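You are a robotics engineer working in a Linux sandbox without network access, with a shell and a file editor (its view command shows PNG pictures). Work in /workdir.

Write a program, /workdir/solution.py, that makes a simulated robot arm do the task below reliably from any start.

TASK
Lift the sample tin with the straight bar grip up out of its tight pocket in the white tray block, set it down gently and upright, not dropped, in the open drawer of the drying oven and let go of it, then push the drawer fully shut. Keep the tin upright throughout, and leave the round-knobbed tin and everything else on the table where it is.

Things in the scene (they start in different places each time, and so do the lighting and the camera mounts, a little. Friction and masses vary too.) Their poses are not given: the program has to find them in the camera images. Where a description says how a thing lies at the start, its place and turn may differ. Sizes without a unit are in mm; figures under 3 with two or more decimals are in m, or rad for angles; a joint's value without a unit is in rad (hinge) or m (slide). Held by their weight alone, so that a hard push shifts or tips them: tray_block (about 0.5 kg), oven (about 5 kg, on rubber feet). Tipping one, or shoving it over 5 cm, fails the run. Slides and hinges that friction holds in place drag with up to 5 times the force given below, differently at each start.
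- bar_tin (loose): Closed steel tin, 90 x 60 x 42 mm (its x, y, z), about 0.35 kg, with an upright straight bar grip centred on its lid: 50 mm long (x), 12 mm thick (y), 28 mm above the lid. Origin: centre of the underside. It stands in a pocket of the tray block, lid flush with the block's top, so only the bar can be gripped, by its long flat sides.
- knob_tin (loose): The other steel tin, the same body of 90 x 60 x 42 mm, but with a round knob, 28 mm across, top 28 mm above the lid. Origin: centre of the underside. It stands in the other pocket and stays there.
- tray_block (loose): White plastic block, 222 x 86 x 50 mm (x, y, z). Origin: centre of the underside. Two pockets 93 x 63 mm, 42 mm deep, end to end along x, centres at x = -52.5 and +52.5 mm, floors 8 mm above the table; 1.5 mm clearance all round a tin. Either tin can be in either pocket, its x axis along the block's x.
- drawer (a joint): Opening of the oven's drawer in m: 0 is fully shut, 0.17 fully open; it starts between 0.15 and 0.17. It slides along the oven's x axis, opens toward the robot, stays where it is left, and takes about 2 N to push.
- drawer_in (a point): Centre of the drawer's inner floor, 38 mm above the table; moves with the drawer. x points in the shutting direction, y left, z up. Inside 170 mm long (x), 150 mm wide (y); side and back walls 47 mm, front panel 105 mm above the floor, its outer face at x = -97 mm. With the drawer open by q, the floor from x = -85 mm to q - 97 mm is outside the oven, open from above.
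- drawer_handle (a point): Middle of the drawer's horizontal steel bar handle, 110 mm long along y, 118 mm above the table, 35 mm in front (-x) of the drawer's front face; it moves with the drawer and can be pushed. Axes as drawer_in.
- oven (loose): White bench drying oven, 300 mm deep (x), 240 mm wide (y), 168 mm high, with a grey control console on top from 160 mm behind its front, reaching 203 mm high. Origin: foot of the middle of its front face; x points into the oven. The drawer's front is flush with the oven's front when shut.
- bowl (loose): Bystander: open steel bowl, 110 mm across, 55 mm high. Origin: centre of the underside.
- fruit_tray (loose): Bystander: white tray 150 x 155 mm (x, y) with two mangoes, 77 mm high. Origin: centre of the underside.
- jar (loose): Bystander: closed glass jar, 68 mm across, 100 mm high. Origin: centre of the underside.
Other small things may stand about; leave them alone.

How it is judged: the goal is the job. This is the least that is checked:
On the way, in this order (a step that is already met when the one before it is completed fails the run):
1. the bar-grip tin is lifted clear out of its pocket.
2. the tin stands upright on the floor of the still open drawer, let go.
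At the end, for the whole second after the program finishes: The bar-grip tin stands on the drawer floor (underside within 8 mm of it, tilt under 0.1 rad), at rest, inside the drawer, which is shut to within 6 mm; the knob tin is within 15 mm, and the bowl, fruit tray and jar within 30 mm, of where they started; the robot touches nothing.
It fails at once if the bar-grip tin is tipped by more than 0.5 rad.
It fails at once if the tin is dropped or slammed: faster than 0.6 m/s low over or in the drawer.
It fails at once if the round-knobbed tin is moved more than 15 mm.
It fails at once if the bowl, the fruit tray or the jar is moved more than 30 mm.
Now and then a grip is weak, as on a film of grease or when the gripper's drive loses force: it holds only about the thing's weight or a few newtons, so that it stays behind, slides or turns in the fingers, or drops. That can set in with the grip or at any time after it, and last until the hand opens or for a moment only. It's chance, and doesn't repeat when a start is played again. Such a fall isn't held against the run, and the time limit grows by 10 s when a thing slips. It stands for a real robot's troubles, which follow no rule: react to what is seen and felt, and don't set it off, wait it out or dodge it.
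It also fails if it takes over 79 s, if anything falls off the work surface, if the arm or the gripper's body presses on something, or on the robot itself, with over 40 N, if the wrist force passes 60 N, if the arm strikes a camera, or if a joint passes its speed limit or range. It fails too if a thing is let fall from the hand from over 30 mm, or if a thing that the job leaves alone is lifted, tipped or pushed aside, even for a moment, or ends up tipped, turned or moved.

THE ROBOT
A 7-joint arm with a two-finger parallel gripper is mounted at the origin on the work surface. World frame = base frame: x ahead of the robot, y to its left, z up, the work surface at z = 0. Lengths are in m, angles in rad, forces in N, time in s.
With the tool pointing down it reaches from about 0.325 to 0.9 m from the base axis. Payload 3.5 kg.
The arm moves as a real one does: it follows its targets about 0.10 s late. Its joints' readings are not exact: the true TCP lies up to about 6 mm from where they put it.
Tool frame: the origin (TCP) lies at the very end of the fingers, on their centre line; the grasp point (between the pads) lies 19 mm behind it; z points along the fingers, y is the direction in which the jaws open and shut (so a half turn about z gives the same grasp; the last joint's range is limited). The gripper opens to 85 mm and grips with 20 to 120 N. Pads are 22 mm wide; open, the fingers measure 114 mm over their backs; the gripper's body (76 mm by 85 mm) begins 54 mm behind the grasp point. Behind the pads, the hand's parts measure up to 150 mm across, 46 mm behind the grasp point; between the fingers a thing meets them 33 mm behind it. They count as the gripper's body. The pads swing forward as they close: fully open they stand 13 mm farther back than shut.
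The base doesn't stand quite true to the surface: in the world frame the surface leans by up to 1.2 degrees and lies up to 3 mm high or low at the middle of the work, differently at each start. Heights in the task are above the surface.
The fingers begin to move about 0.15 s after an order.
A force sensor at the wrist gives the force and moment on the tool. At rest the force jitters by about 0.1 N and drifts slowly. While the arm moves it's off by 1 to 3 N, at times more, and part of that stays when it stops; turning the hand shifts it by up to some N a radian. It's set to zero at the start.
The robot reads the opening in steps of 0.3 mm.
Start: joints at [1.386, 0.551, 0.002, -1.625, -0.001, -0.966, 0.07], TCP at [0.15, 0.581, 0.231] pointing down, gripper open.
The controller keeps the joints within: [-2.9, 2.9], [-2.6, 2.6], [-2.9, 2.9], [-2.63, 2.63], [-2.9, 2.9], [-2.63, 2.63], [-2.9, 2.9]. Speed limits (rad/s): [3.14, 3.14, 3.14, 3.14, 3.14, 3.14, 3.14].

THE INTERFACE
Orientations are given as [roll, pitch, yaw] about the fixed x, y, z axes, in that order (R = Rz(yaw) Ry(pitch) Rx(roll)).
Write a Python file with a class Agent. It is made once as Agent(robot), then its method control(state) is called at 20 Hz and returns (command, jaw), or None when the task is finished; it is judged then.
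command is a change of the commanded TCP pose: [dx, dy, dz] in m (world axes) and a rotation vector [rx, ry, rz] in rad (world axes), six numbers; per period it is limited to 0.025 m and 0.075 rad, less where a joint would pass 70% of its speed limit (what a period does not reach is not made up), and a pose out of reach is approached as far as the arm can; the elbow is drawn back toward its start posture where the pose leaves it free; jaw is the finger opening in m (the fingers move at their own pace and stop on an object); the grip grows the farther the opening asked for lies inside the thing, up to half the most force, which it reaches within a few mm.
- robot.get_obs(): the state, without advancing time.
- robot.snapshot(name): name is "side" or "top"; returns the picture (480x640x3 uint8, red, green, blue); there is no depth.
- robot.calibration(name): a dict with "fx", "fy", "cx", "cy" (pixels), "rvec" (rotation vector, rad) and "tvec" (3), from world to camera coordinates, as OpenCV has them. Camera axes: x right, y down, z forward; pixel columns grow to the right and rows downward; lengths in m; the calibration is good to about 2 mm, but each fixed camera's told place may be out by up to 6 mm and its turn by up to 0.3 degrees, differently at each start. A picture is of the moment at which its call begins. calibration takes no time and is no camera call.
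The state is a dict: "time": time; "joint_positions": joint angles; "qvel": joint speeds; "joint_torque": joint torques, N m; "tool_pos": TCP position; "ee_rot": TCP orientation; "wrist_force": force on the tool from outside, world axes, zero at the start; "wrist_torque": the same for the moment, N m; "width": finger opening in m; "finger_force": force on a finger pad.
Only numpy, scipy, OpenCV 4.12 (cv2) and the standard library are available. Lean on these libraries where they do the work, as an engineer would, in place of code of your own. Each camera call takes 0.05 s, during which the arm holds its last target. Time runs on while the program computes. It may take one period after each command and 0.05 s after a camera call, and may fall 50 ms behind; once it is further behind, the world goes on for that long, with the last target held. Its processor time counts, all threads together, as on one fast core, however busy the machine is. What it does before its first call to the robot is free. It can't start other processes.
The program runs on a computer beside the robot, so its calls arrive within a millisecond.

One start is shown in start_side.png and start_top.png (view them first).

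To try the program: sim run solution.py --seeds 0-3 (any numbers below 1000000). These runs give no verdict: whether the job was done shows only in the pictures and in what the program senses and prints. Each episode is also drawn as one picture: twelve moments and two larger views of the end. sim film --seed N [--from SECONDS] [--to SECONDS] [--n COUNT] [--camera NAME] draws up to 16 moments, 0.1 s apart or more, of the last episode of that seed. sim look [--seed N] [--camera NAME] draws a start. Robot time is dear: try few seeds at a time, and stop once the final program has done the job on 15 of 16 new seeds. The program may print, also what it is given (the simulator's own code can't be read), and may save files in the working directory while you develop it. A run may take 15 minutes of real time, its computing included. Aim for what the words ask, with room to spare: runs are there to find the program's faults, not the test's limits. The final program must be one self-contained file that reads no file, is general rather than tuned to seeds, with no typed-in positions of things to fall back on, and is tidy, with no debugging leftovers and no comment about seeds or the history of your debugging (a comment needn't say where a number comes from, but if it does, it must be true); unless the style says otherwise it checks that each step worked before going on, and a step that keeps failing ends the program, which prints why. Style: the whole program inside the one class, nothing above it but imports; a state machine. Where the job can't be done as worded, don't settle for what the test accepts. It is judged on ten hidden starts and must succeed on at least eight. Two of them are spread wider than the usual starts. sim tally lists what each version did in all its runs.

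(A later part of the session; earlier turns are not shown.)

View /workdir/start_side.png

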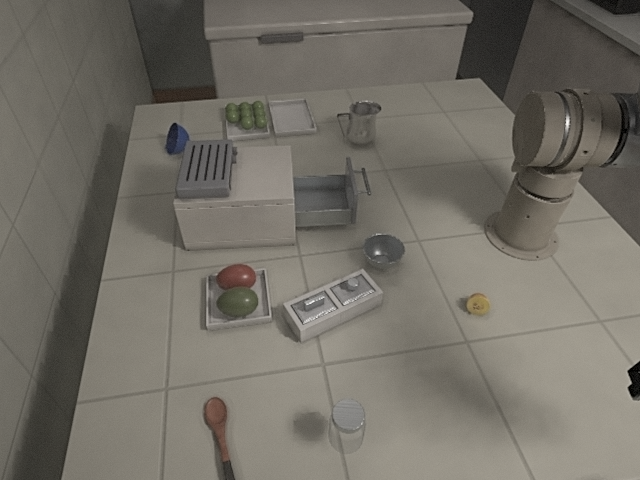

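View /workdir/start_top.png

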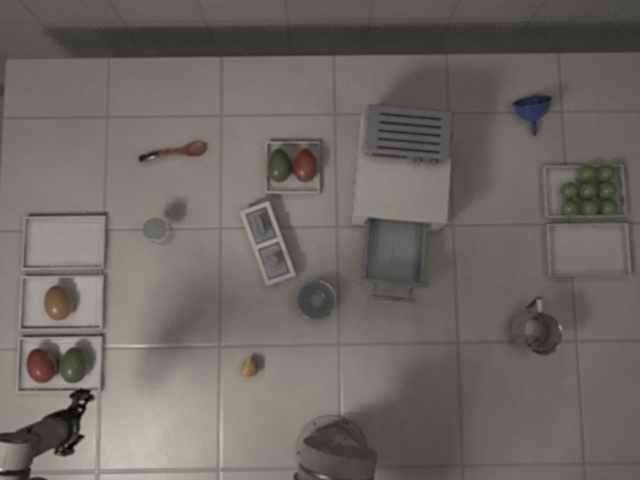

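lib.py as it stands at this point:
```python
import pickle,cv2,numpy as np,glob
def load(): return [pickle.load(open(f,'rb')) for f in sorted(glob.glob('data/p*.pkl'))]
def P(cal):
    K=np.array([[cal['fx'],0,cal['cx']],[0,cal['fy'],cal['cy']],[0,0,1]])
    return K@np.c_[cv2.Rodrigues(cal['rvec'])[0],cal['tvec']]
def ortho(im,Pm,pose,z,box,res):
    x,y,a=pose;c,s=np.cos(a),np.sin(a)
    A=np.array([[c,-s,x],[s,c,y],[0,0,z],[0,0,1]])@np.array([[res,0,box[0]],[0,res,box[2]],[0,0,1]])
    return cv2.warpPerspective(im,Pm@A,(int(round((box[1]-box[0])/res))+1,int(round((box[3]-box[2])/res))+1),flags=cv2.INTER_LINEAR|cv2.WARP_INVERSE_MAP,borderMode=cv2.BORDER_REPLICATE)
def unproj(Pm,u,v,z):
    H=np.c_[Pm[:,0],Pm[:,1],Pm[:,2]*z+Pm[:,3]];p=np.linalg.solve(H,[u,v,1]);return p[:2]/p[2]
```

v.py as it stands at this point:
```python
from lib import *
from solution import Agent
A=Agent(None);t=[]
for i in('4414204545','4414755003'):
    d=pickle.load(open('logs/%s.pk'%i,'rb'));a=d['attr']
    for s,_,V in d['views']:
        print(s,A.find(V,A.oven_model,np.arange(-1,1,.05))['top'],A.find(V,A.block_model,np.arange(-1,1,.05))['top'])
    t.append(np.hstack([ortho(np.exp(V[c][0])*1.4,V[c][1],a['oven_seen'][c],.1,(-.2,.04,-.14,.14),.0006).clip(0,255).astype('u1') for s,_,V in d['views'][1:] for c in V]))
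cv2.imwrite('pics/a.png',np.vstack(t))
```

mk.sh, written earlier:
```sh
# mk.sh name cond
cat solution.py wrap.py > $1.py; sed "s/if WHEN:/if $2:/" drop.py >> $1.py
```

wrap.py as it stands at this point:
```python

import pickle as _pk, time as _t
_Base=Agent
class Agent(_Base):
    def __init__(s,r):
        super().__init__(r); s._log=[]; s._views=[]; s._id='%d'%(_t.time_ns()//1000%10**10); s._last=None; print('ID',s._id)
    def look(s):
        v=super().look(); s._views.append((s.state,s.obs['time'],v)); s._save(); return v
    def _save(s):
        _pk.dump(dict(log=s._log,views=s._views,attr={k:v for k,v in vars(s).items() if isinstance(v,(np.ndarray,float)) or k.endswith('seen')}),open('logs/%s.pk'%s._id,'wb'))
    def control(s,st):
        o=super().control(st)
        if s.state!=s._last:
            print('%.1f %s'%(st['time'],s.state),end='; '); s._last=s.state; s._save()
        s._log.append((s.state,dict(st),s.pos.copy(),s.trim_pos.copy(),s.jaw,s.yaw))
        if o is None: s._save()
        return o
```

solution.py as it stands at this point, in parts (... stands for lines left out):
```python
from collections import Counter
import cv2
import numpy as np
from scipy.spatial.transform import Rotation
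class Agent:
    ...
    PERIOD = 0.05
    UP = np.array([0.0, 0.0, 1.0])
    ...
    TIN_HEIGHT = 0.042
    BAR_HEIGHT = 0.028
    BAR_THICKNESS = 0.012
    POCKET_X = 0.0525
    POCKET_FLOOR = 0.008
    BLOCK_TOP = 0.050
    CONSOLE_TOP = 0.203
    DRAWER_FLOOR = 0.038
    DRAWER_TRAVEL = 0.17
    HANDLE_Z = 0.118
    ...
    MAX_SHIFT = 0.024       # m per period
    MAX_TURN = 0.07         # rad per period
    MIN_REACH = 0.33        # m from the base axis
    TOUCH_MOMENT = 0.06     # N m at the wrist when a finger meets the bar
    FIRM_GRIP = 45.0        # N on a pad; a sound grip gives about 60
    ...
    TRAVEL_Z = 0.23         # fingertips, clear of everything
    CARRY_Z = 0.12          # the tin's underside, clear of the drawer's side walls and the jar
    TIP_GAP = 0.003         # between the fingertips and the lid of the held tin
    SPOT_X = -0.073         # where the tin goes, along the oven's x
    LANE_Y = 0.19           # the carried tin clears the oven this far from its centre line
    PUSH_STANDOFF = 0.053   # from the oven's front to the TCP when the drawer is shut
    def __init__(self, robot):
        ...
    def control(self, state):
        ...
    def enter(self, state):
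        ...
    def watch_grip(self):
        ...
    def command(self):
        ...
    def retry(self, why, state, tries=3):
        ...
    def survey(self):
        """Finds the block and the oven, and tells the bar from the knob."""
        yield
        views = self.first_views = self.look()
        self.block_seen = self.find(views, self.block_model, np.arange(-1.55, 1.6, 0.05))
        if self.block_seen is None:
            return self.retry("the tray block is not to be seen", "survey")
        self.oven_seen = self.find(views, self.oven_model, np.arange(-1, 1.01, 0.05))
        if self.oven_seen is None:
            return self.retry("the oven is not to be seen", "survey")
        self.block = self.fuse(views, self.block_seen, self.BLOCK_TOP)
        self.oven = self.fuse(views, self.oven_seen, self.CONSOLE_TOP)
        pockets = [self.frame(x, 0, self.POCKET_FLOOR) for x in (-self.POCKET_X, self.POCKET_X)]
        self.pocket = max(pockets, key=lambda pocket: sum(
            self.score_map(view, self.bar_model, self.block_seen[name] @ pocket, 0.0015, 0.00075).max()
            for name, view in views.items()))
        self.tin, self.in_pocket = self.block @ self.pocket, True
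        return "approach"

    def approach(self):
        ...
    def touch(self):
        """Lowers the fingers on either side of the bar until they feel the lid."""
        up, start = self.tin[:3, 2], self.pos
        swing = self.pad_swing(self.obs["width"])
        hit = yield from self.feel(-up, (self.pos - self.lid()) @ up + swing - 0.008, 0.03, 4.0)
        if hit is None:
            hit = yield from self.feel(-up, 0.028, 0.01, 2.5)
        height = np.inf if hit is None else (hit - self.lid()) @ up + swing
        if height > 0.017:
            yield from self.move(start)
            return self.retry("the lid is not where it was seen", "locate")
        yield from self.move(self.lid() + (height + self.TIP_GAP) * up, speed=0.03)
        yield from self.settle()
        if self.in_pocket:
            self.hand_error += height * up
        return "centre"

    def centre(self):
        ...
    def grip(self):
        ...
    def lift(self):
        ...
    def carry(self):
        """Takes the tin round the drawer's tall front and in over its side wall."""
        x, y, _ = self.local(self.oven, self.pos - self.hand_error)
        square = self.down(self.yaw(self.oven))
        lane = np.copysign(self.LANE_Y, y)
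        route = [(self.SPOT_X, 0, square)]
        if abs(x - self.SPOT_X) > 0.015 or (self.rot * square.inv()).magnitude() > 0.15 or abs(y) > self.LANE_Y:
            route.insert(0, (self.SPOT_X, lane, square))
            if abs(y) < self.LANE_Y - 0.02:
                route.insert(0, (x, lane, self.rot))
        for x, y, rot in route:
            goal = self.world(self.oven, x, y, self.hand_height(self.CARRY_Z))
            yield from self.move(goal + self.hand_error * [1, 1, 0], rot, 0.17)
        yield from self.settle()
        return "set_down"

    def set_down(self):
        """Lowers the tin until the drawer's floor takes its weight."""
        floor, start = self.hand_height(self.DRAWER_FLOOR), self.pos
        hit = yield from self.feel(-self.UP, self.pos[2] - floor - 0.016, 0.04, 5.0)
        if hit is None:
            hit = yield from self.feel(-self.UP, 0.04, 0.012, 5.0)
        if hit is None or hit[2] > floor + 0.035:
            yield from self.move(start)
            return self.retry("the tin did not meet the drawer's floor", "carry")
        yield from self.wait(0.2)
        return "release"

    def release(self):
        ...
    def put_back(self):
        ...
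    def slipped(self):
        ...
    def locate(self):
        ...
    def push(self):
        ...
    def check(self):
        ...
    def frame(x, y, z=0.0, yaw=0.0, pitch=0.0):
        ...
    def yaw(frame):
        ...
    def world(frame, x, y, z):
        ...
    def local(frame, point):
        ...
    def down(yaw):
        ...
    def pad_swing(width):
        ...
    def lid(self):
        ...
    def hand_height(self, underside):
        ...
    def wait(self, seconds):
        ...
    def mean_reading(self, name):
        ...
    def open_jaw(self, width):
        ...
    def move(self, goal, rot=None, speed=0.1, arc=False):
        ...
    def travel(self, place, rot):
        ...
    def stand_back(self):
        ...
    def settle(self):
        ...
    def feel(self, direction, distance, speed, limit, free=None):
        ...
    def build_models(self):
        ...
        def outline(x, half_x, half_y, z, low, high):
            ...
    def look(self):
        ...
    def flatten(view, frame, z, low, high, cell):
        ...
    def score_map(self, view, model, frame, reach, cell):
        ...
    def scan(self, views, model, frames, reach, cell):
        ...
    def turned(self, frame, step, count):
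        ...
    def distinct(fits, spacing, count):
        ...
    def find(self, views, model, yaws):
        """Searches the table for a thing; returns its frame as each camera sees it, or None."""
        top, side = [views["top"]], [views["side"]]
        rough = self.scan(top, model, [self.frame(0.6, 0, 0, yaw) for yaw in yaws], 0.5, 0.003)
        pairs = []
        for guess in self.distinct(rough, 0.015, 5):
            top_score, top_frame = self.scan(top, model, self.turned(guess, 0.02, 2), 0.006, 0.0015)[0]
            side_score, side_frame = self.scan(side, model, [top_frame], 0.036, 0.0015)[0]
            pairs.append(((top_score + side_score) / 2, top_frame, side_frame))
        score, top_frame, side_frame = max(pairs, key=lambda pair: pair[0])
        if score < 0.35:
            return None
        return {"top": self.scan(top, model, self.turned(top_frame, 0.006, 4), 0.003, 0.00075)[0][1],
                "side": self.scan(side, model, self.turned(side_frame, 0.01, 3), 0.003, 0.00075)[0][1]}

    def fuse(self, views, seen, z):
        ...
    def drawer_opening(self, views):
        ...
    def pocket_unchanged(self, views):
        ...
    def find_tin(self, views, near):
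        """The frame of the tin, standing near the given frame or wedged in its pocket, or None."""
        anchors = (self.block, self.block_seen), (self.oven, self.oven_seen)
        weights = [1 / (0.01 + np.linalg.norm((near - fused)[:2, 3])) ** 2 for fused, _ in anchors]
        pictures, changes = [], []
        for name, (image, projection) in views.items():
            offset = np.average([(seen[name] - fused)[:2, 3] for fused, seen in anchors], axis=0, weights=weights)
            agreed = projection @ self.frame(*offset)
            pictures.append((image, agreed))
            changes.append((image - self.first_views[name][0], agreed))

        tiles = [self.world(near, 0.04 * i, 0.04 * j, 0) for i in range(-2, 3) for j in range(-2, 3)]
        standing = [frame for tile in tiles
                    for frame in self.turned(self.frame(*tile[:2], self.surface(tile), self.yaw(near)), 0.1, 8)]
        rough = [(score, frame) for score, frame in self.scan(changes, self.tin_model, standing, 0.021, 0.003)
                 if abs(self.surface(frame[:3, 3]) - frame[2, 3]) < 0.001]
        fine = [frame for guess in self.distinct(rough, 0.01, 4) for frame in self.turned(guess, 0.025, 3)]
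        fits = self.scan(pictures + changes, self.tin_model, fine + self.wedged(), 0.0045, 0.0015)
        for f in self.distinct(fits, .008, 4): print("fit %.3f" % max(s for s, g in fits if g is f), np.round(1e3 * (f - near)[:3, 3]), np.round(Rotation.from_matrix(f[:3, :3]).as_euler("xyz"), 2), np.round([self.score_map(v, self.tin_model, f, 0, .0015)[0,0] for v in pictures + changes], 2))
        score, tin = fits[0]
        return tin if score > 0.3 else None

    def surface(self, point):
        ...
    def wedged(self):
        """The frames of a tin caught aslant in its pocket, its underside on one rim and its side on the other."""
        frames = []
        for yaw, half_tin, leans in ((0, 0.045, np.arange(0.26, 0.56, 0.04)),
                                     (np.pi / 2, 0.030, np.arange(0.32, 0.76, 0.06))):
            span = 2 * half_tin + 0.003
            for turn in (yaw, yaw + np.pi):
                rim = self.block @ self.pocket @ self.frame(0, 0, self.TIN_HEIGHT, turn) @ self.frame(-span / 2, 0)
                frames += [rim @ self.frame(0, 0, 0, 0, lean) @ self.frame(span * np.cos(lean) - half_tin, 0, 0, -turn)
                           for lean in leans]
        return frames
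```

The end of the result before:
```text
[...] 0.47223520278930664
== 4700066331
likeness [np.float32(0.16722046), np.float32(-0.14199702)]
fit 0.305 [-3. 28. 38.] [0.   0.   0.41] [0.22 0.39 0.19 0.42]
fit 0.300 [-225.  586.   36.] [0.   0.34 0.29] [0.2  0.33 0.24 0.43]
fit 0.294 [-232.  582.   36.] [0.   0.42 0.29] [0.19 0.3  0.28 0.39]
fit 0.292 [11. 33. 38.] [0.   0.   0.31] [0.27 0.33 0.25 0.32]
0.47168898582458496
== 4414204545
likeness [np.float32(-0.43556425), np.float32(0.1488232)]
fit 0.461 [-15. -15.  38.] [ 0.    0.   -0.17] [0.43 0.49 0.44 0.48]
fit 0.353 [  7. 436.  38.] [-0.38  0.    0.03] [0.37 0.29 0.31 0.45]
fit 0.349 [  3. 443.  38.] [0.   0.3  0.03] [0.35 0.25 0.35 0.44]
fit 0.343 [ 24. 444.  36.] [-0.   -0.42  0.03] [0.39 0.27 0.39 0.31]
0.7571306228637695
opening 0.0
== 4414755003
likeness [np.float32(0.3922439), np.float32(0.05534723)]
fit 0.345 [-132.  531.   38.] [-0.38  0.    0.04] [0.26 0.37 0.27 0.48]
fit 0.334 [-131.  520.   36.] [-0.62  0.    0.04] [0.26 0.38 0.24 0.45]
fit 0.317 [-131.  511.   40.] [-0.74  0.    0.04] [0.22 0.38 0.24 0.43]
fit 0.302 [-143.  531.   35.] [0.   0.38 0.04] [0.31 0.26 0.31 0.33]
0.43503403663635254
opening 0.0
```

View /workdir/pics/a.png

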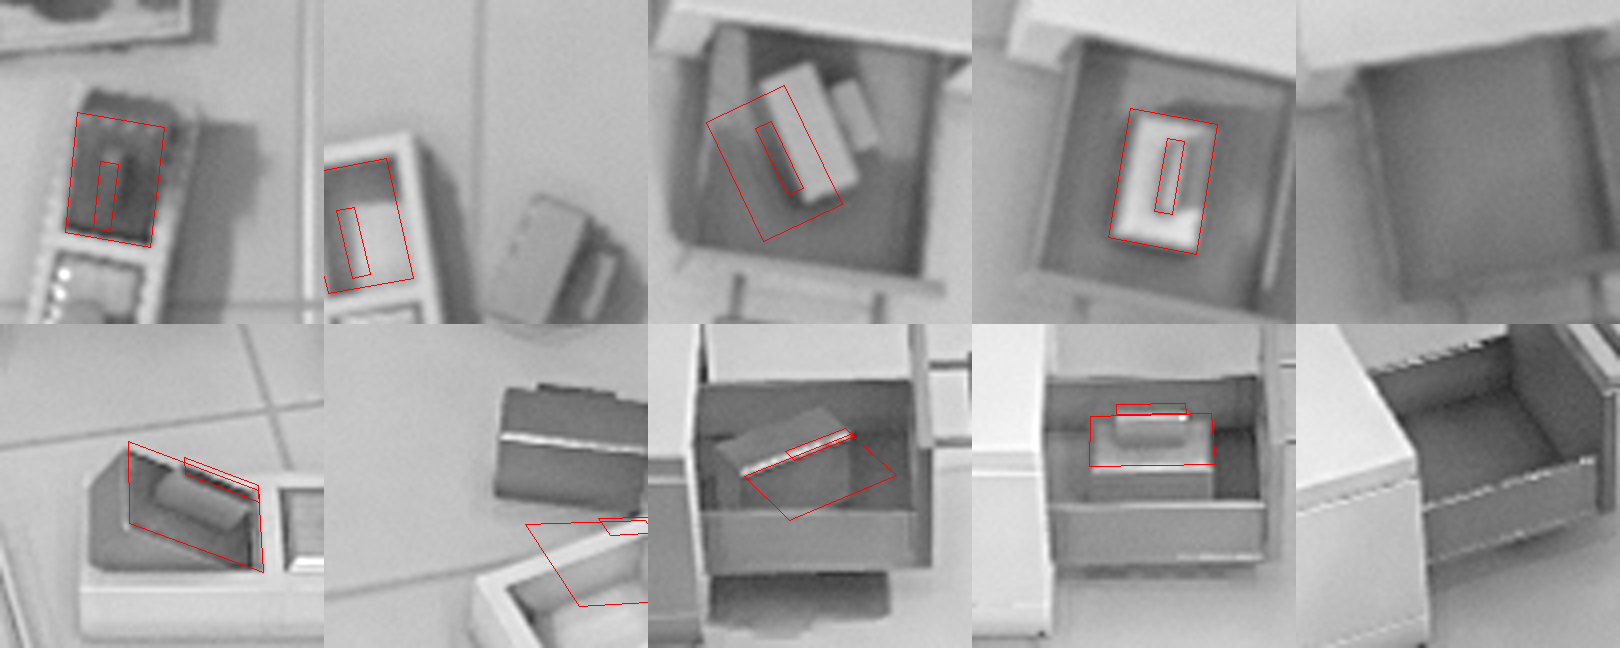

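```bash
cd /workdir; python3 - <<'E'
s=open('solution.py').read()
s=s.replace('''        fits = self.scan(pictures + changes, self.tin_model, fine + self.wedged(), 0.0045, 0.0015)
''','''        if np.linalg.norm((near - self.block @ self.pocket)[:2, 3]) < 0.07:
            fine += self.wedged()
        fits = self.scan(pictures + changes, self.tin_model, fine, 0.0045, 0.0015)
''').replace("return tin if score > 0.3 else","return tin if score > 0.35 else").replace("np.arange(0.26, 0.56, 0.04)","np.arange(0.26, 0.64, 0.04)")
open('solution.py','w').write(s)
E
cat solution.py wrap.py > dev.py
sh mk.sh d1 'h>0.07'; sh mk.sh d2 'y<0.3'; sh mk.sh d3 'y<0.01'; sh mk.sh d4 'y<0.205'
(sim run d1.py --seeds 2 > o1 & sim run d2.py --seeds 5 > o2 & sim run d3.py --seeds 7 > o3 & sim run d4.py --seeds 9 > o4; wait); cat o1 o2 o3 o4
```

```text
seed 2: stopped at 12.56 s: the program stopped with an error, or used up its computing time (12.56 s, 0.76 s of it while the program computed)
  peaks (forces smoothed over 0.04 s; joint_speed as a share of its limit): {'wrist_N': 7.78, 'joint_speed': 0.2}
  printed:
    Traceback (most recent call last):
      File "/workdir/d1.py", line 624, in control
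        p=st['tool_pos']; h=p[2]-s.grip_pos[2]; d=np.linalg.norm(p[:2]-s.grip_pos[:2]); x,y=s.relative(s.oven,p[:2]-s.hand_error[:2])
                                                                                            ^^^^^^^^^^
    AttributeError: 'Agent' object has no attribute 'relative'
    ID 5038644605
    0.0 survey; 0.1 approach; 5.3 touch; 8.7 centre; 11.1 grip; 12.6 lift; 
seed 2 drawn, picture: /workdir/pics/film_24_2.png
1 run
seed 5: stopped at 11.92 s: the program stopped with an error, or used up its computing time (11.92 s, 0.57 s of it while the program computed)
  peaks (forces smoothed over 0.04 s; joint_speed as a share of its limit): {'wrist_N': 11.19, 'joint_speed': 0.17}
  printed:
    Traceback (most recent call last):
      File "/workdir/d2.py", line 624, in control
        p=st['tool_pos']; h=p[2]-s.grip_pos[2]; d=np.linalg.norm(p[:2]-s.grip_pos[:2]); x,y=s.relative(s.oven,p[:2]-s.hand_error[:2])
                                                                                            ^^^^^^^^^^
    AttributeError: 'Agent' object has no attribute 'relative'
    ID 5038533039
    0.0 survey; 0.1 approach; 4.8 touch; 7.8 centre; 10.8 grip; 11.9 lift; 
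seed 5 drawn, picture: /workdir/pics/film_25_5.png
1 run
seed 7: stopped at 12.77 s: the program stopped with an error, or used up its computing time (12.77 s, 0.82 s of it while the program computed)
  peaks (forces smoothed over 0.04 s; joint_speed as a share of its limit): {'wrist_N': 12.87, 'joint_speed': 0.21}
  printed:
    Traceback (most recent call last):
      File "/workdir/d3.py", line 624, in control
        p=st['tool_pos']; h=p[2]-s.grip_pos[2]; d=np.linalg.norm(p[:2]-s.grip_pos[:2]); x,y=s.relative(s.oven,p[:2]-s.hand_error[:2])
                                                                                            ^^^^^^^^^^
    AttributeError: 'Agent' object has no attribute 'relative'
    ID 5038613042
    0.0 survey; 0.1 approach; 4.8 touch; 8.3 centre; 11.9 grip; 12.8 lift; 
seed 7 drawn, picture: /workdir/pics/film_26_7.png
1 run
seed 9: stopped at 13.02 s: the program stopped with an error, or used up its computing time (13.02 s, 0.92 s of it while the program computed)
  peaks (forces smoothed over 0.04 s; joint_speed as a share of its limit): {'wrist_N': 9.28, 'joint_speed': 0.16}
  printed:
    Traceback (most recent call last):
      File "/workdir/d4.py", line 624, in control
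        p=st['tool_pos']; h=p[2]-s.grip_pos[2]; d=np.linalg.norm(p[:2]-s.grip_pos[:2]); x,y=s.relative(s.oven,p[:2]-s.hand_error[:2])
                                                                                            ^^^^^^^^^^
    AttributeError: 'Agent' object has no attribute 'relative'
    ID 5038619914
    0.0 survey; 0.1 approach; 5.6 touch; 9.2 centre; 11.4 grip; 13.0 lift; 
seed 9 drawn, picture: /workdir/pics/film_23_9.png
1 run
```

```bash
cd /workdir; sed -i 's/x,y=s.relative(s.oven,p\[:2\]-s.hand_error\[:2\])/x,y,_=s.local(s.oven,p-s.hand_error)/' drop.py; grep -n local drop.py
sh mk.sh d1 'h>0.07'; sh mk.sh d2 'y<0.3'; sh mk.sh d3 'y<0.01'; sh mk.sh d4 'y<0.205'
(sim run d1.py --seeds 2 > o1 & sim run d2.py --seeds 5 > o2 & sim run d3.py --seeds 7 > o3 & sim run d4.py --seeds 9 > o4; wait); cat o1 o2 o3 o4;  python3 tt.py $(cat o1 o2 o3 o4 | awk '/ ID /{print $2}') >/dev/null
```

View /workdir/pics/a.png

```text
10:            p=st['tool_pos']; h=p[2]-s.grip_pos[2]; d=np.linalg.norm(p[:2]-s.grip_pos[:2]); x,y,_=s.local(s.oven,p-s.hand_error)
seed 2: ran (53.71 s, 1.36 s of it while the program computed)
  peaks (forces smoothed over 0.04 s; joint_speed as a share of its limit): {'wrist_N': 18.2, 'joint_speed': 0.48}
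  printed:
    ID 5083873587
    0.0 survey; 0.1 approach; 5.4 touch; 8.8 centre; 11.3 grip; 12.7 lift; DROP 0.07302388634451173 7.266716202722882e-05 -0.11965832941833704 0.3063609626663058
    14.4 carry; 14.8 slipped; Trying again: the tin slipped from the fingers.
    15.2 locate; likeness [np.float32(0.558699), np.float32(0.48846608)]
    fit 0.473 [ 7. 37. 31.] [-0.   -0.58 -0.18] [0.39 0.59 0.37 0.54]
    fit 0.413 [ 2. 42. 34.] [-0.   -0.42 -0.18] [0.35 0.54 0.33 0.44]
    fit 0.372 [-10.  24.  41.] [-0.68  0.   -0.18] [0.34 0.41 0.32 0.43]
    fit 0.369 [-7. 56. 50.] [ 0.    0.   -0.38] [0.27 0.43 0.32 0.45]
    18.3 approach; 22.6 touch; 25.9 centre; 28.3 grip; 29.4 lift; 31.7 carry; 34.1 set_down; 38.0 release; 38.4 push; 47.9 check; Done: the tin is in the drawer and the drawer is shut.
    52.0 None; 
seed 2 drawn, picture: /workdir/pics/film_29_2.png
1 run
seed 5: ran (22.96 s, 1.11 s of it while the program computed)
  peaks (forces smoothed over 0.04 s; joint_speed as a share of its limit): {'wrist_N': 11.17, 'joint_speed': 0.21}
  printed:
    ID 5084098336
    0.0 survey; 0.1 approach; 4.8 touch; 7.8 centre; 10.8 grip; 11.9 lift; 13.5 carry; DROP 0.11172472735968572 0.33137585781330975 -0.12395704157750385 0.29052679542943344
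    15.9 slipped; Trying again: the tin slipped from the fingers.
    16.4 locate; likeness [np.float32(-0.3938078), np.float32(0.3819862)]
    fit 0.310 [-25. -78.   0.] [ 0.    0.   -0.11] [0.14 0.43 0.12 0.55]
    fit 0.297 [ -9. -82.   0.] [0.   0.   0.06] [0.18 0.37 0.17 0.47]
    fit 0.281 [-28. -88.   0.] [ 0.    0.   -0.14] [0.16 0.33 0.16 0.47]
    fit 0.234 [-23. -97.   0.] [0.   0.   0.71] [0.18 0.27 0.19 0.3 ]
    Trying again: no upright tin is to be seen; it may have fallen over.
    likeness [np.float32(-0.39466625), np.float32(0.38111395)]
    fit 0.312 [-27. -78.   0.] [ 0.    0.   -0.11] [0.14 0.42 0.13 0.55]
    fit 0.295 [ -9. -82.   0.] [0.   0.   0.06] [0.17 0.37 0.16 0.47]
    fit 0.282 [-27. -86.   0.] [ 0.    0.   -0.14] [0.17 0.33 0.17 0.46]
    fit 0.236 [-22. -98.   0.] [0.   0.   0.71] [0.17 0.28 0.17 0.32]
    Giving up: no upright tin is to be seen; it may have fallen over (2 times).
    21.1 None; 
seed 5 drawn, picture: /workdir/pics/film_27_5.png
1 run
seed 7: ran (37.98 s, 0.97 s of it while the program computed)
  peaks (forces smoothed over 0.04 s; joint_speed as a share of its limit): {'wrist_N': 19.97, 'joint_speed': 0.22}
  printed:
    ID 5083342319
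    0.0 survey; 0.1 approach; 4.7 touch; 8.2 centre; 11.8 grip; 12.7 lift; 14.3 carry; DROP 0.1122546569473516 0.23931683682627514 -0.0740779155407904 0.005290289046324329
    16.7 set_down; 16.7 slipped; Trying again: the tin slipped from the fingers.
    17.2 locate; likeness [np.float32(-0.30631363), np.float32(0.06293467)]
    fit 0.431 [ 7. -7. 38.] [ 0.    0.   -0.11] [0.43 0.43 0.43 0.44]
    fit 0.298 [ 8. 14. 38.] [ 0.    0.   -0.14] [0.3  0.25 0.31 0.33]
    fit 0.285 [ 9.  4. 38.] [ 0.    0.   -0.71] [0.25 0.28 0.27 0.34]
    fit 0.282 [17. -8. 38.] [0.   0.   0.01] [0.35 0.18 0.36 0.23]
    21.0 push; 32.2 check; Done: the tin is in the drawer and the drawer is shut.
    36.3 None; 
seed 7 drawn, picture: /workdir/pics/film_28_7.png
1 run
seed 9: ran (53.66 s, 0.96 s of it while the program computed)
  peaks (forces smoothed over 0.04 s; joint_speed as a share of its limit): {'wrist_N': 17.98, 'joint_speed': 0.33}
  printed:
    ID 5083557061
    0.0 survey; 0.1 approach; 5.3 touch; 8.9 centre; 11.1 grip; 12.7 lift; 14.3 carry; DROP 0.11132438388103955 0.17328521336729233 -0.07741360158028734 0.20265413733958682
    15.9 slipped; Trying again: the tin slipped from the fingers.
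    16.3 locate; likeness [np.float32(-0.37961864), np.float32(0.35679376)]
    fit 0.404 [  7. -29.   0.] [ 0.    0.   -0.01] [0.32 0.48 0.3  0.51]
    fit 0.313 [ 25. -29.   0.] [ 0.    0.   -0.01] [0.26 0.34 0.24 0.4 ]
    fit 0.277 [ 26. -44.   0.] [ 0.    0.   -0.11] [0.23 0.32 0.24 0.32]
    fit 0.247 [  9. -21.   0.] [ 0.    0.   -0.11] [0.18 0.31 0.16 0.34]
    19.9 approach; 25.0 touch; 28.0 centre; 30.5 grip; 31.5 lift; 33.2 carry; 34.5 set_down; 37.7 release; 38.1 push; 47.6 check; Done: the tin is in the drawer and the drawer is shut.
    52.0 None; 
seed 9 drawn, picture: /workdir/pics/film_30_9.png
1 run
Traceback (most recent call last):
  File "/workdir/tt.py", line 20, in <module>
    d=pickle.load(open('logs/%s.pk'%i,'rb'));a=d['attr'];prep(d);print('==',i)
ModuleNotFoundError: No module named 'program'
```

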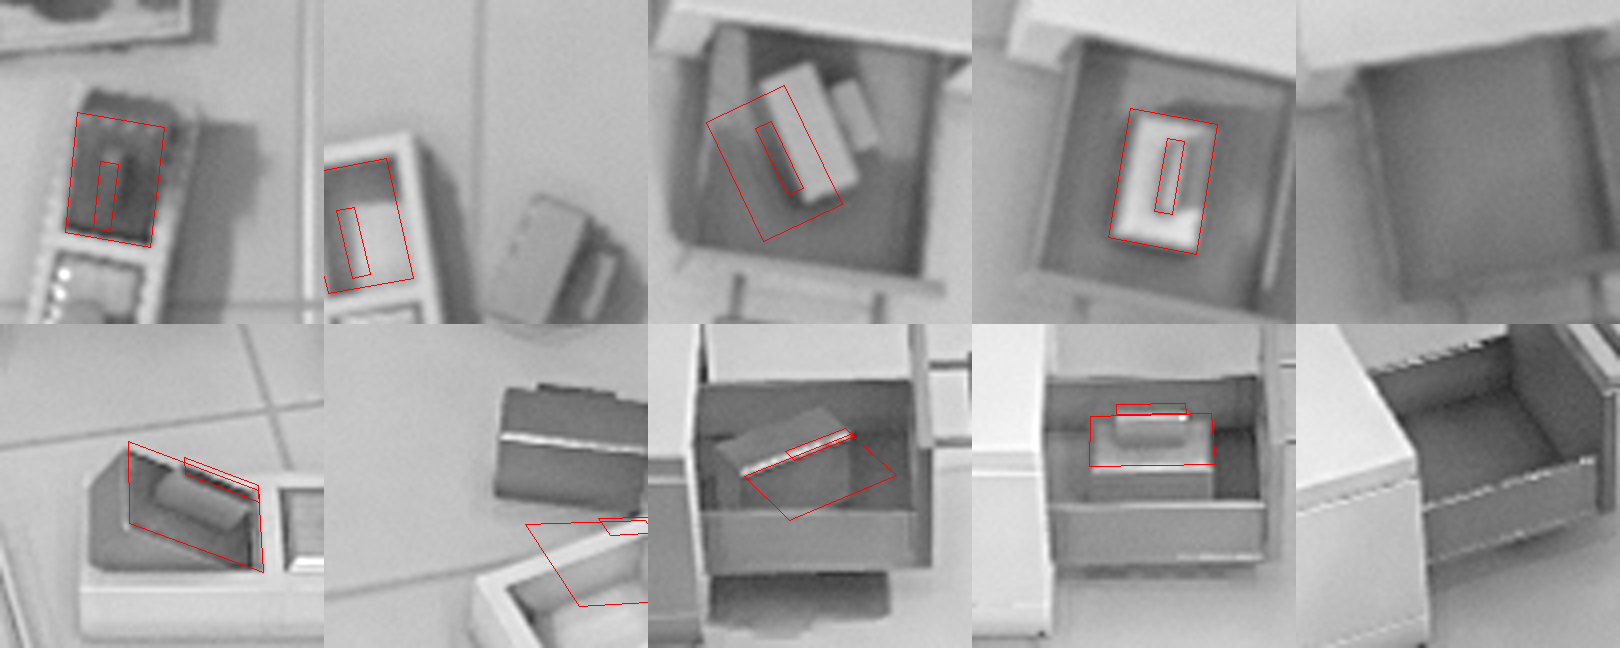

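```bash
cd /workdir; sed -i 's/s.jaw,s.yaw))/s.jaw,0))/' wrap.py; sed -i '1a import sys,solution;sys.modules["program"]=solution' lib.py; sed -i '1a import lib' show.py; python3 tt.py $(cat o1 o2 o3 o4 | awk '/ ID /{print $2}') | grep -E 'open|=='
```

View /workdir/pics/a.png

View /workdir/pics/film_29_2.png

```text
== 5083873587
opening -0.001
== 5084098336
== 5083342319
opening -0.002
== 5083557061
opening -0.003
```

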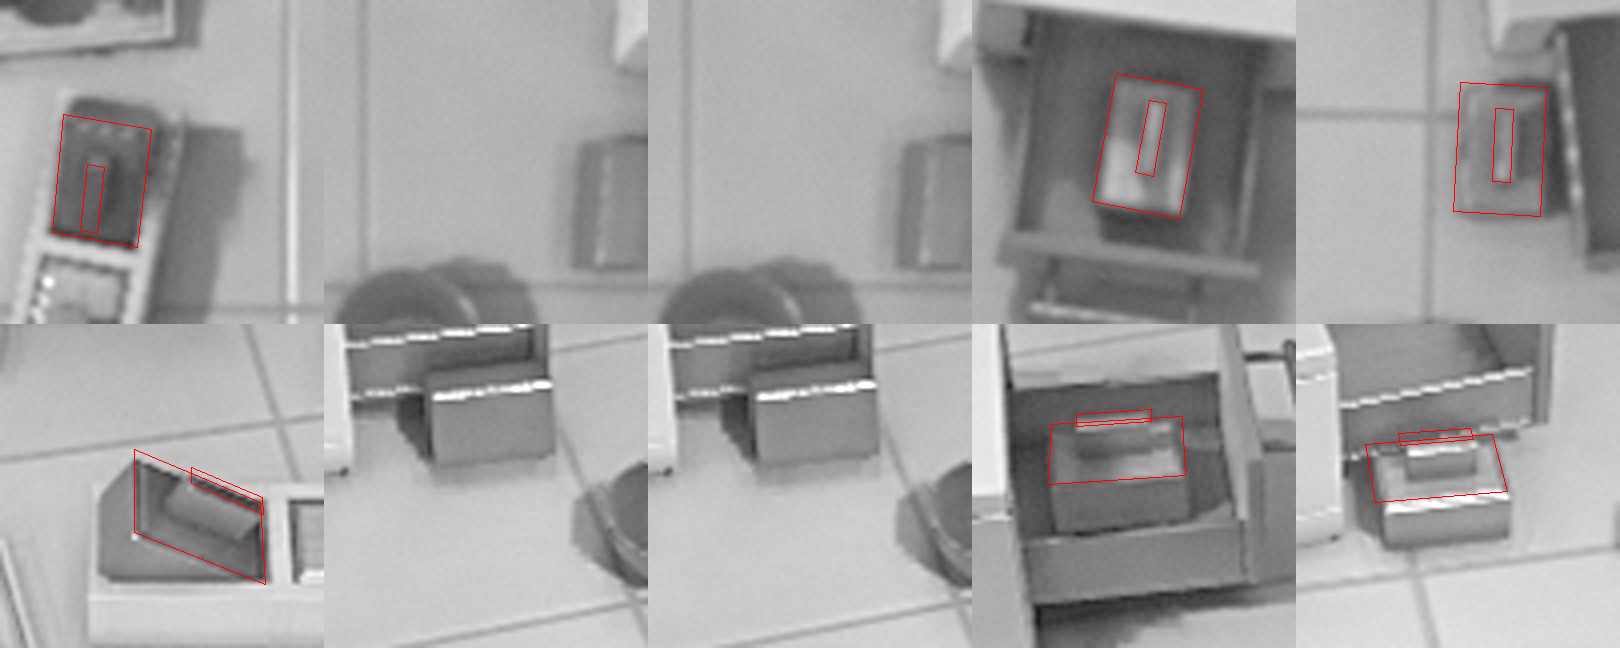

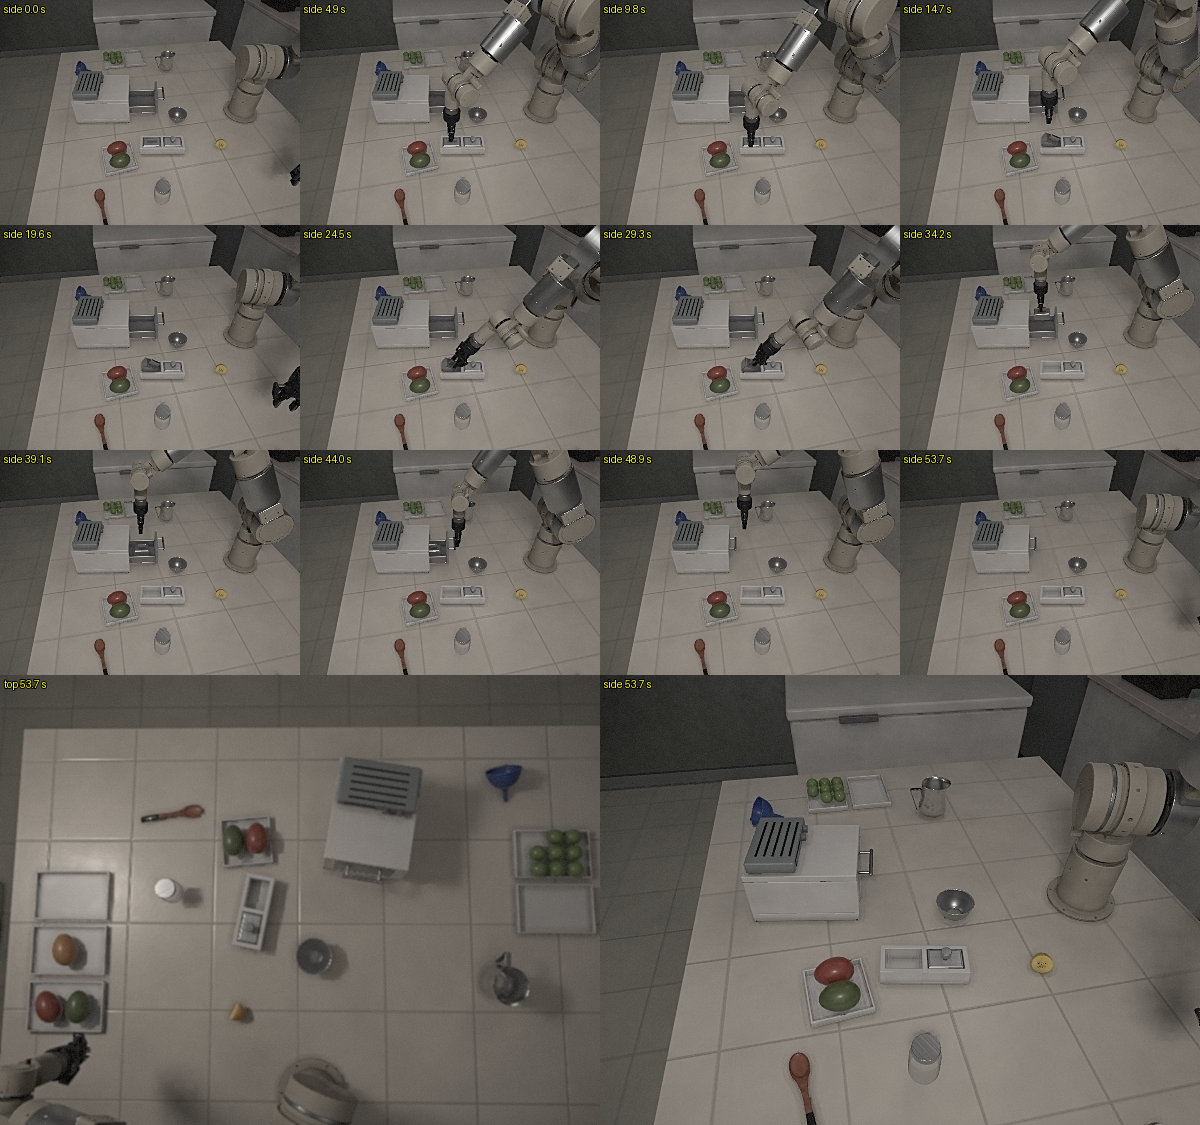

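```bash
cd /workdir; cat solution.py wrap.py > dev.py; sim run dev.py --seeds 20-27 > o1; cat o1 | grep -v drawn
cat > stat.py <<'E'
from lib import *
from solution import Agent
A=Agent(None)
np.set_printoptions(precision=1,suppress=True,linewidth=200)
for i in sys.argv[1:]:
    d=pickle.load(open('logs/%s.pk'%i,'rb'));a=d['attr'];L=d['log'];V0,V1=d['views'][0][2],d['views'][-1][2]
    mv=[]
    for m,k in((A.block_model,'block_seen'),(A.oven_model,'oven_seen')):
        f0=a[k]['top'];
        if k=='block_seen':
            x=-a['pocket'][0,3];m=[l for l in m if (l[1] if l[0] else (l[2]+l[3])/2)*x>=0]
        g=[A.scan([V['top']],m,A.turned(f0,.006,5),.02,.0005)[0][1] for V in(V0,V1)]
        mv.append('%.1fmm %.3f'%(1e3*np.linalg.norm((g[0]-g[1])[:2,3]),A.yaw(g[1])-A.yaw(g[0])))
    H=[l[1] for l in L if l[0] in('lift','carry','set_down')];ff=np.array([o['finger_force'] for o in H])
    pk={s:max([np.linalg.norm(l[1]['wrist_force']) for l in L if l[0]==s] or [0]) for s in('touch','centre','lift','set_down','push')}
    rel=[l[1] for l in L if l[0]=='release']
    P_=[l[1] for l in L if l[0]=='push'];stop=max([A.local(a['oven'],o['tool_pos'])[0] for o in P_ if o['tool_pos'][2]<.125] or [0])
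    t0=[np.mean([l[1]['wrist_torque'] for l in L if l[0]=='centre'][:12],0)]
    print(i,'err',a['hand_error']*1e3,'moved',mv,'ff %.0f-%.0f'%(ff.min(),ff.max()),'peaks',np.array(list(pk.values())),'floor %.1f'%(1e3*(rel[0]['tool_pos'][2]-.083-a['hand_error'][2]) if rel else 0),'stop %.1f'%(stop*1e3+53),'trim',a['trim_pos']*1e3,'q',(setattr(A,'oven_seen',a['oven_seen']),A.drawer_opening(V1))[1])
E
mv stat.py st.py; python3 st.py $(awk '/ ID /{print $2}' o1)
```

```text
seed 20: ran (37.58 s, 1.03 s of it while the program computed)
  peaks (forces smoothed over 0.04 s; joint_speed as a share of its limit): {'wrist_N': 19.36, 'joint_speed': 0.28}
  printed:
    ID 5251800208
    0.0 survey; 0.1 approach; 4.6 touch; 8.6 centre; 12.2 grip; 13.0 lift; 14.7 carry; 18.4 set_down; 21.4 release; 21.8 push; 31.3 check; Done: the tin is in the drawer and the drawer is shut.
    35.9 None; 
seed 21: ran (36.91 s, 1.01 s of it while the program computed)
  peaks (forces smoothed over 0.04 s; joint_speed as a share of its limit): {'wrist_N': 16.42, 'joint_speed': 0.27}
  printed:
    ID 5251957899
    0.0 survey; 0.1 approach; 4.9 touch; 8.7 centre; 11.4 grip; 12.8 lift; 14.4 carry; 17.8 set_down; 20.9 release; 21.4 push; 30.9 check; Done: the tin is in the drawer and the drawer is shut.
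    35.2 None; 
seed 22: ran (38.28 s, 1.03 s of it while the program computed)
  peaks (forces smoothed over 0.04 s; joint_speed as a share of its limit): {'wrist_N': 17.1, 'joint_speed': 0.29}
  printed:
    ID 5251783603
    0.0 survey; 0.1 approach; 5.3 touch; 9.1 centre; 12.4 grip; 13.4 lift; 15.0 carry; 18.2 set_down; 21.8 release; 22.2 push; 32.1 check; Done: the tin is in the drawer and the drawer is shut.
    36.6 None; 
seed 23: ran (36.33 s, 1.03 s of it while the program computed)
  peaks (forces smoothed over 0.04 s; joint_speed as a share of its limit): {'wrist_N': 18.9, 'joint_speed': 0.32}
  printed:
    ID 5251949844
    0.0 survey; 0.1 approach; 4.9 touch; 8.5 centre; 12.1 grip; 12.9 lift; 14.6 carry; 17.2 set_down; 20.6 release; 21.0 push; 30.6 check; Done: the tin is in the drawer and the drawer is shut.
    34.7 None; 
seed 24: ran (38.49 s, 0.64 s of it while the program computed)
  peaks (forces smoothed over 0.04 s; joint_speed as a share of its limit): {'wrist_N': 19.38, 'joint_speed': 0.26}
  printed:
    ID 5322900433
    0.0 survey; 0.1 approach; 4.5 touch; 7.6 centre; 10.5 grip; 11.7 lift; 13.3 carry; 17.5 set_down; 22.0 release; 22.4 push; 32.3 check; Done: the tin is in the drawer and the drawer is shut.
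    36.8 None; 
seed 25: ran (38.51 s, 0.96 s of it while the program computed)
  peaks (forces smoothed over 0.04 s; joint_speed as a share of its limit): {'wrist_N': 15.19, 'joint_speed': 0.3}
  printed:
    ID 5326343026
    0.0 survey; 0.1 approach; 5.2 touch; 8.8 centre; 12.1 grip; 13.1 lift; 14.7 carry; 18.1 set_down; 21.6 release; 22.0 push; 32.2 check; Done: the tin is in the drawer and the drawer is shut.
    36.9 None; 
seed 26: ran (38.13 s, 0.57 s of it while the program computed)
  peaks (forces smoothed over 0.04 s; joint_speed as a share of its limit): {'wrist_N': 17.79, 'joint_speed': 0.25}
  printed:
    ID 5330632174
    0.0 survey; 0.1 approach; 4.6 touch; 8.6 centre; 11.6 grip; 12.8 lift; 14.4 carry; 18.4 set_down; 21.6 release; 22.0 push; 32.1 check; Done: the tin is in the drawer and the drawer is shut.
    36.4 None; 
seed 27: ran (37.95 s, 0.9 s of it while the program computed)
  peaks (forces smoothed over 0.04 s; joint_speed as a share of its limit): {'wrist_N': 20.63, 'joint_speed': 0.3}
  printed:
    ID 5333453936
    0.0 survey; 0.1 approach; 5.4 touch; 8.6 centre; 12.1 grip; 12.9 lift; 14.6 carry; 17.5 set_down; 21.6 release; 21.9 push; 31.8 check; Done: the tin is in the drawer and the drawer is shut.
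    36.4 None; 
8 run
5251800208 err [ 0.  -0.1 -3.6] moved ['0.0mm 0.000', '0.0mm 0.000'] ff 58-60 peaks [12.1  5.3  6.1  4.  20. ] floor 7.9 stop -7.5 trim [-2.2 -3.4 -7.7] q 0.001
5251957899 err [ 2.5 -6.3 -1.7] moved ['0.5mm 0.000', '0.0mm 0.000'] ff 59-60 peaks [ 9.3  1.   7.3  7.4 17.4] floor 7.1 stop -5.0 trim [-2.3 -0.3 -6. ] q 0.0
5251783603 err [-0.9 -2.3 -2. ] moved ['0.0mm 0.000', '0.5mm 0.000'] ff 58-60 peaks [14.9  1.2  6.8  5.  18.3] floor 1.1 stop 0.6 trim [-2.  -0.4 -6.1] q -0.002
5251949844 err [ 0.1 -0.4  0.4] moved ['0.0mm 0.000', '0.5mm 0.006'] ff 58-60 peaks [13.5  4.5  6.4  5.4 20.2] floor 3.4 stop -4.4 trim [-1.9 -0.7 -6. ] q -0.001
5322900433 err [ 1.2 -5.8  3.1] moved ['0.0mm 0.000', '0.0mm 0.000'] ff 58-60 peaks [15.8  1.4  6.9  6.1 20. ] floor -8.5 stop -1.2 trim [-2.2 -3.2 -7.8] q -0.001
5326343026 err [-0.7 -2.3 -0.4] moved ['0.0mm 0.000', '0.7mm 0.000'] ff 58-60 peaks [ 9.9  1.   6.7  7.7 16.5] floor 2.0 stop 2.8 trim [-2.1 -0.3 -6.1] q -0.002
5330632174 err [ 0.2 -4.8 -5.7] moved ['0.0mm 0.000', '0.5mm 0.000'] ff 58-60 peaks [ 9.6  1.1  6.2  6.4 18.4] floor 5.2 stop 0.5 trim [-2.  -0.4 -5.9] q -0.004
5333453936 err [-0.2 -1.2  2.3] moved ['0.0mm 0.000', '0.5mm 0.000'] ff 60-61 peaks [ 8.9  1.5  5.6  4.4 22.6] floor -4.1 stop -2.2 trim [-1.7 -0.4 -6.2] q -0.002
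```

```bash
cd /workdir; python3 - <<'E'
s=open('solution.py').read()
def rep(a,b):
    global s
    assert s.count(a)==1,a
    s=s.replace(a,b)
rep("+ swing - 0.008, 0.03, 4.0)","+ swing - 0.011, 0.03, 4.0)")
rep("self.feel(-up, 0.028, 0.01, 2.5)","self.feel(-up, 0.03, 0.01, 2.5)")
rep("floor - 0.016, 0.04, 5.0)","floor - 0.03, 0.05, 5.0)")
rep("self.feel(-self.UP, 0.04, 0.012, 5.0)","self.feel(-self.UP, 0.052, 0.014, 5.0)")
rep("rot, 0.17)","rot, 0.12)")
rep("for yaw in yaws], 0.5, 0.003)","for yaw in yaws], 0.6, 0.003)")
rep("self.distinct(rough, 0.015, 5)","self.distinct(rough, 0.015, 7)")
open('solution.py','w').write(s)
E
cat > v.py <<'E'
from lib import *
from solution import Agent
A=Agent(None);Vs=[]
for d in load(): Vs.append({c:(np.log(np.mean(d[c][:3],(0,3))+10).astype('f4'),P(d[c+'_cal'])) for c in('top','side')})
O=pickle.load(open('data/O.pk','rb'));truth=[1,-1,1,1,-1,-1,-1,-1,-1,1,1,1,1,1,1,1]
rng=np.random.default_rng(0)
for V,o,t in zip(Vs,O,truth):
  out=[]
  for k in range(3):
    W=V;M=np.eye(4)
    if k:  # same pictures, world frame shifted and turned, darker and noisier
        M=A.frame(.55,.05)@A.frame(*rng.uniform(-.06,.06,2),0,rng.uniform(-.4,.4))@A.frame(-.55,-.05)
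        W={c:(np.log(((np.exp(i)-10)*.6+rng.normal(0,1.5,i.shape)).clip(0)+10).astype('f4'),p@np.linalg.inv(M)) for c,(i,p) in V.items()}
    A.look=lambda:W;g=A.survey();next(g)
    try: next(g)
    except StopIteration as e: r=e.value
    e=lambda s,n:1e3*np.linalg.norm((np.linalg.inv(M)@s['top'])[:2,3]-o[n]['top'][:2])
    out.append('%s %.1f %.1f %s'%(r,e(A.block_seen,'block'),e(A.oven_seen,'vent'),np.sign(A.pocket[0,3])==t))
  print(out)
E
python3 v.py
cat solution.py wrap.py > dev.py
sh mk.sh d1 'h>0.012'; sh mk.sh d3 'h>0.043'; sh mk.sh d2 'h>0.01'; sed -i 's/if s._t0 is not None and st\[.time.\]-s._t0<0.3: return o\[0\],0.0135/if s._t0 is not None and s.state=="lift" and not s.failures: s.enter("put_back")/' d2.py
cp dev.py d4.py; sed -i 's/self.pocket = max(pockets/self.pocket = min(pockets/' d4.py
(sim run d1.py --seeds 10 > o1 & sim run d2.py --seeds 11 > o2 & sim run d3.py --seeds 12 > o3 & sim run d4.py --seeds 13 > o4; wait); cat o1 o2 o3 o4; python3 st.py $(cat o1 o2 o3 o4 | awk '/ ID /{print $2}')
```

```text
['approach 0.0 0.0 True', 'approach 0.3 0.2 True', 'approach 0.6 0.3 True']
['approach 0.0 0.0 True', 'approach 0.7 0.4 True', 'approach 0.4 0.4 True']
['approach 0.0 0.0 True', 'approach 0.4 0.9 True', 'approach 0.3 0.5 True']
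['approach 0.0 0.0 True', 'approach 0.2 0.6 True', 'approach 0.4 1.5 True']
['approach 0.0 0.0 True', 'approach 0.7 0.6 True', 'approach 0.4 0.5 True']
['approach 0.0 0.0 True', 'approach 0.4 0.6 True', 'approach 0.1 0.1 True']
['approach 0.0 0.0 True', 'approach 0.4 0.6 True', 'approach 0.2 0.5 True']
['approach 0.0 0.0 True', 'approach 0.2 0.5 True', 'approach 0.4 0.5 True']
['approach 0.0 0.0 True', 'approach 0.4 0.5 True', 'approach 0.6 0.5 True']
['approach 0.0 0.8 True', 'approach 0.7 0.2 True', 'approach 0.5 0.2 True']
['approach 0.0 0.7 True', 'approach 0.5 0.2 True', 'approach 0.5 0.4 True']
['approach 0.0 0.0 True', 'approach 0.1 0.5 True', 'approach 0.7 1.0 True']
['approach 0.0 0.0 True', 'approach 0.6 0.1 True', 'approach 0.2 0.2 True']
['approach 0.0 0.0 True', 'approach 0.3 1.3 True', 'approach 0.1 0.4 True']
['approach 0.0 0.0 True', 'approach 0.1 0.6 True', 'approach 0.4 0.6 True']
['approach 0.0 0.7 True', 'approach 0.6 0.8 True', 'approach 0.4 1.0 True']
seed 10: ran (57.28 s, 1.43 s of it while the program computed)
  peaks (forces smoothed over 0.04 s; joint_speed as a share of its limit): {'wrist_N': 21.46, 'joint_speed': 0.32}
  printed:
    ID 5572111920
    0.0 survey; 0.1 approach; 5.6 touch; 8.9 centre; 11.5 grip; 12.8 lift; DROP 0.012111322913806268 0.0003203490166955278 -0.2515980487623593 0.5188587777357684
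    13.6 put_back; 13.9 slipped; Trying again: the tin slipped from the fingers.
    14.4 locate; likeness [np.float32(0.90300953), np.float32(0.8994027)]
    17.5 approach; 21.2 touch; 25.0 centre; 28.6 grip; 29.5 lift; 31.1 carry; 36.3 set_down; 40.6 release; 41.0 push; 51.2 check; Done: the tin is in the drawer and the drawer is shut.
    55.6 None; 
seed 10 drawn, picture: /workdir/pics/film_39_10.png
1 run
seed 11: ran (45.4 s, 1.25 s of it while the program computed)
  peaks (forces smoothed over 0.04 s; joint_speed as a share of its limit): {'wrist_N': 18.86, 'joint_speed': 0.3}
  printed:
    ID 5571886207
    0.0 survey; 0.1 approach; 5.2 touch; 9.5 centre; 13.0 grip; 13.9 lift; DROP 0.01171818523829296 0.0004717128596345182 -0.11539327092443578 0.22078442137595064
    14.5 put_back; Trying again: the grip is weak.
    15.8 touch; 18.0 centre; 20.7 grip; 21.5 lift; 23.1 carry; 25.9 set_down; 29.6 release; 30.0 push; 39.8 check; Done: the tin is in the drawer and the drawer is shut.
    43.7 None; 
seed 11 drawn, picture: /workdir/pics/film_40_11.png
1 run
seed 12: ran (54.1 s, 0.85 s of it while the program computed)
  peaks (forces smoothed over 0.04 s; joint_speed as a share of its limit): {'wrist_N': 20.09, 'joint_speed': 0.31}
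  printed:
    ID 5572059561
    0.0 survey; 0.1 approach; 3.9 touch; 8.2 centre; 11.1 grip; 12.3 lift; DROP 0.05098212418798581 0.001476642131033857 -0.24640706464398787 0.5134778980882584
    13.9 carry; 14.1 slipped; Trying again: the tin slipped from the fingers.
    14.6 locate; likeness [np.float32(0.9761081), np.float32(0.95538354)]
    16.7 approach; 19.8 touch; 23.6 centre; 27.1 grip; 27.9 lift; 29.5 carry; 34.7 set_down; 38.1 release; 38.5 push; 48.1 check; Done: the tin is in the drawer and the drawer is shut.
    52.4 None; 
seed 12 drawn, picture: /workdir/pics/film_41_12.png
1 run
seed 13: ran (51.78 s, 1.07 s of it while the program computed)
  peaks (forces smoothed over 0.04 s; joint_speed as a share of its limit): {'wrist_N': 20.47, 'joint_speed': 0.3}
  printed:
    ID 5572292352
    0.0 survey; 0.1 approach; 4.1 touch; 7.7 centre; 9.7 grip; Trying again: what the fingers closed on is too thick for the bar.
    11.8 locate; likeness [np.float32(0.98499674), np.float32(0.9275678)]
    14.6 approach; 17.7 touch; 21.6 centre; 24.2 grip; 25.6 lift; 27.2 carry; 31.7 set_down; 35.9 release; 36.3 push; 46.1 check; Done: the tin is in the drawer and the drawer is shut.
    50.1 None; 
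seed 13 drawn, picture: /workdir/pics/film_42_13.png
1 run
5572111920 err [-0.5 -7.9  3.6] moved ['0.7mm 0.012', '0.0mm 0.000'] ff 59-61 peaks [12.9  1.8  5.   7.2 18.9] floor -5.4 stop 0.6 trim [-2.1 -0.3 -6.2] q -0.004
5571886207 err [ 0.4 -1.2 -4.6] moved ['0.0mm 0.000', '0.0mm 0.000'] ff 59-61 peaks [13.8  3.4  6.6  7.1 20.6] floor 2.0 stop -1.2 trim [-1.8  0.3 -0.7] q -0.002
5572059561 err [ 2.  -6.  -4.2] moved ['0.7mm -0.006', '0.0mm 0.000'] ff 0-61 peaks [11.2  1.6  6.8 10.4 21.7] floor 6.8 stop -4.3 trim [-1.7  0.4 -0.7] q -0.003
5572292352 err [ 2.8 -8.   2.2] moved ['4.5mm 0.042', '0.5mm 0.000'] ff 58-60 peaks [11.2  1.3  5.9 11.6 20.8] floor -3.9 stop -4.0 trim [-2.1  0.5 -0.8] q -0.002
```

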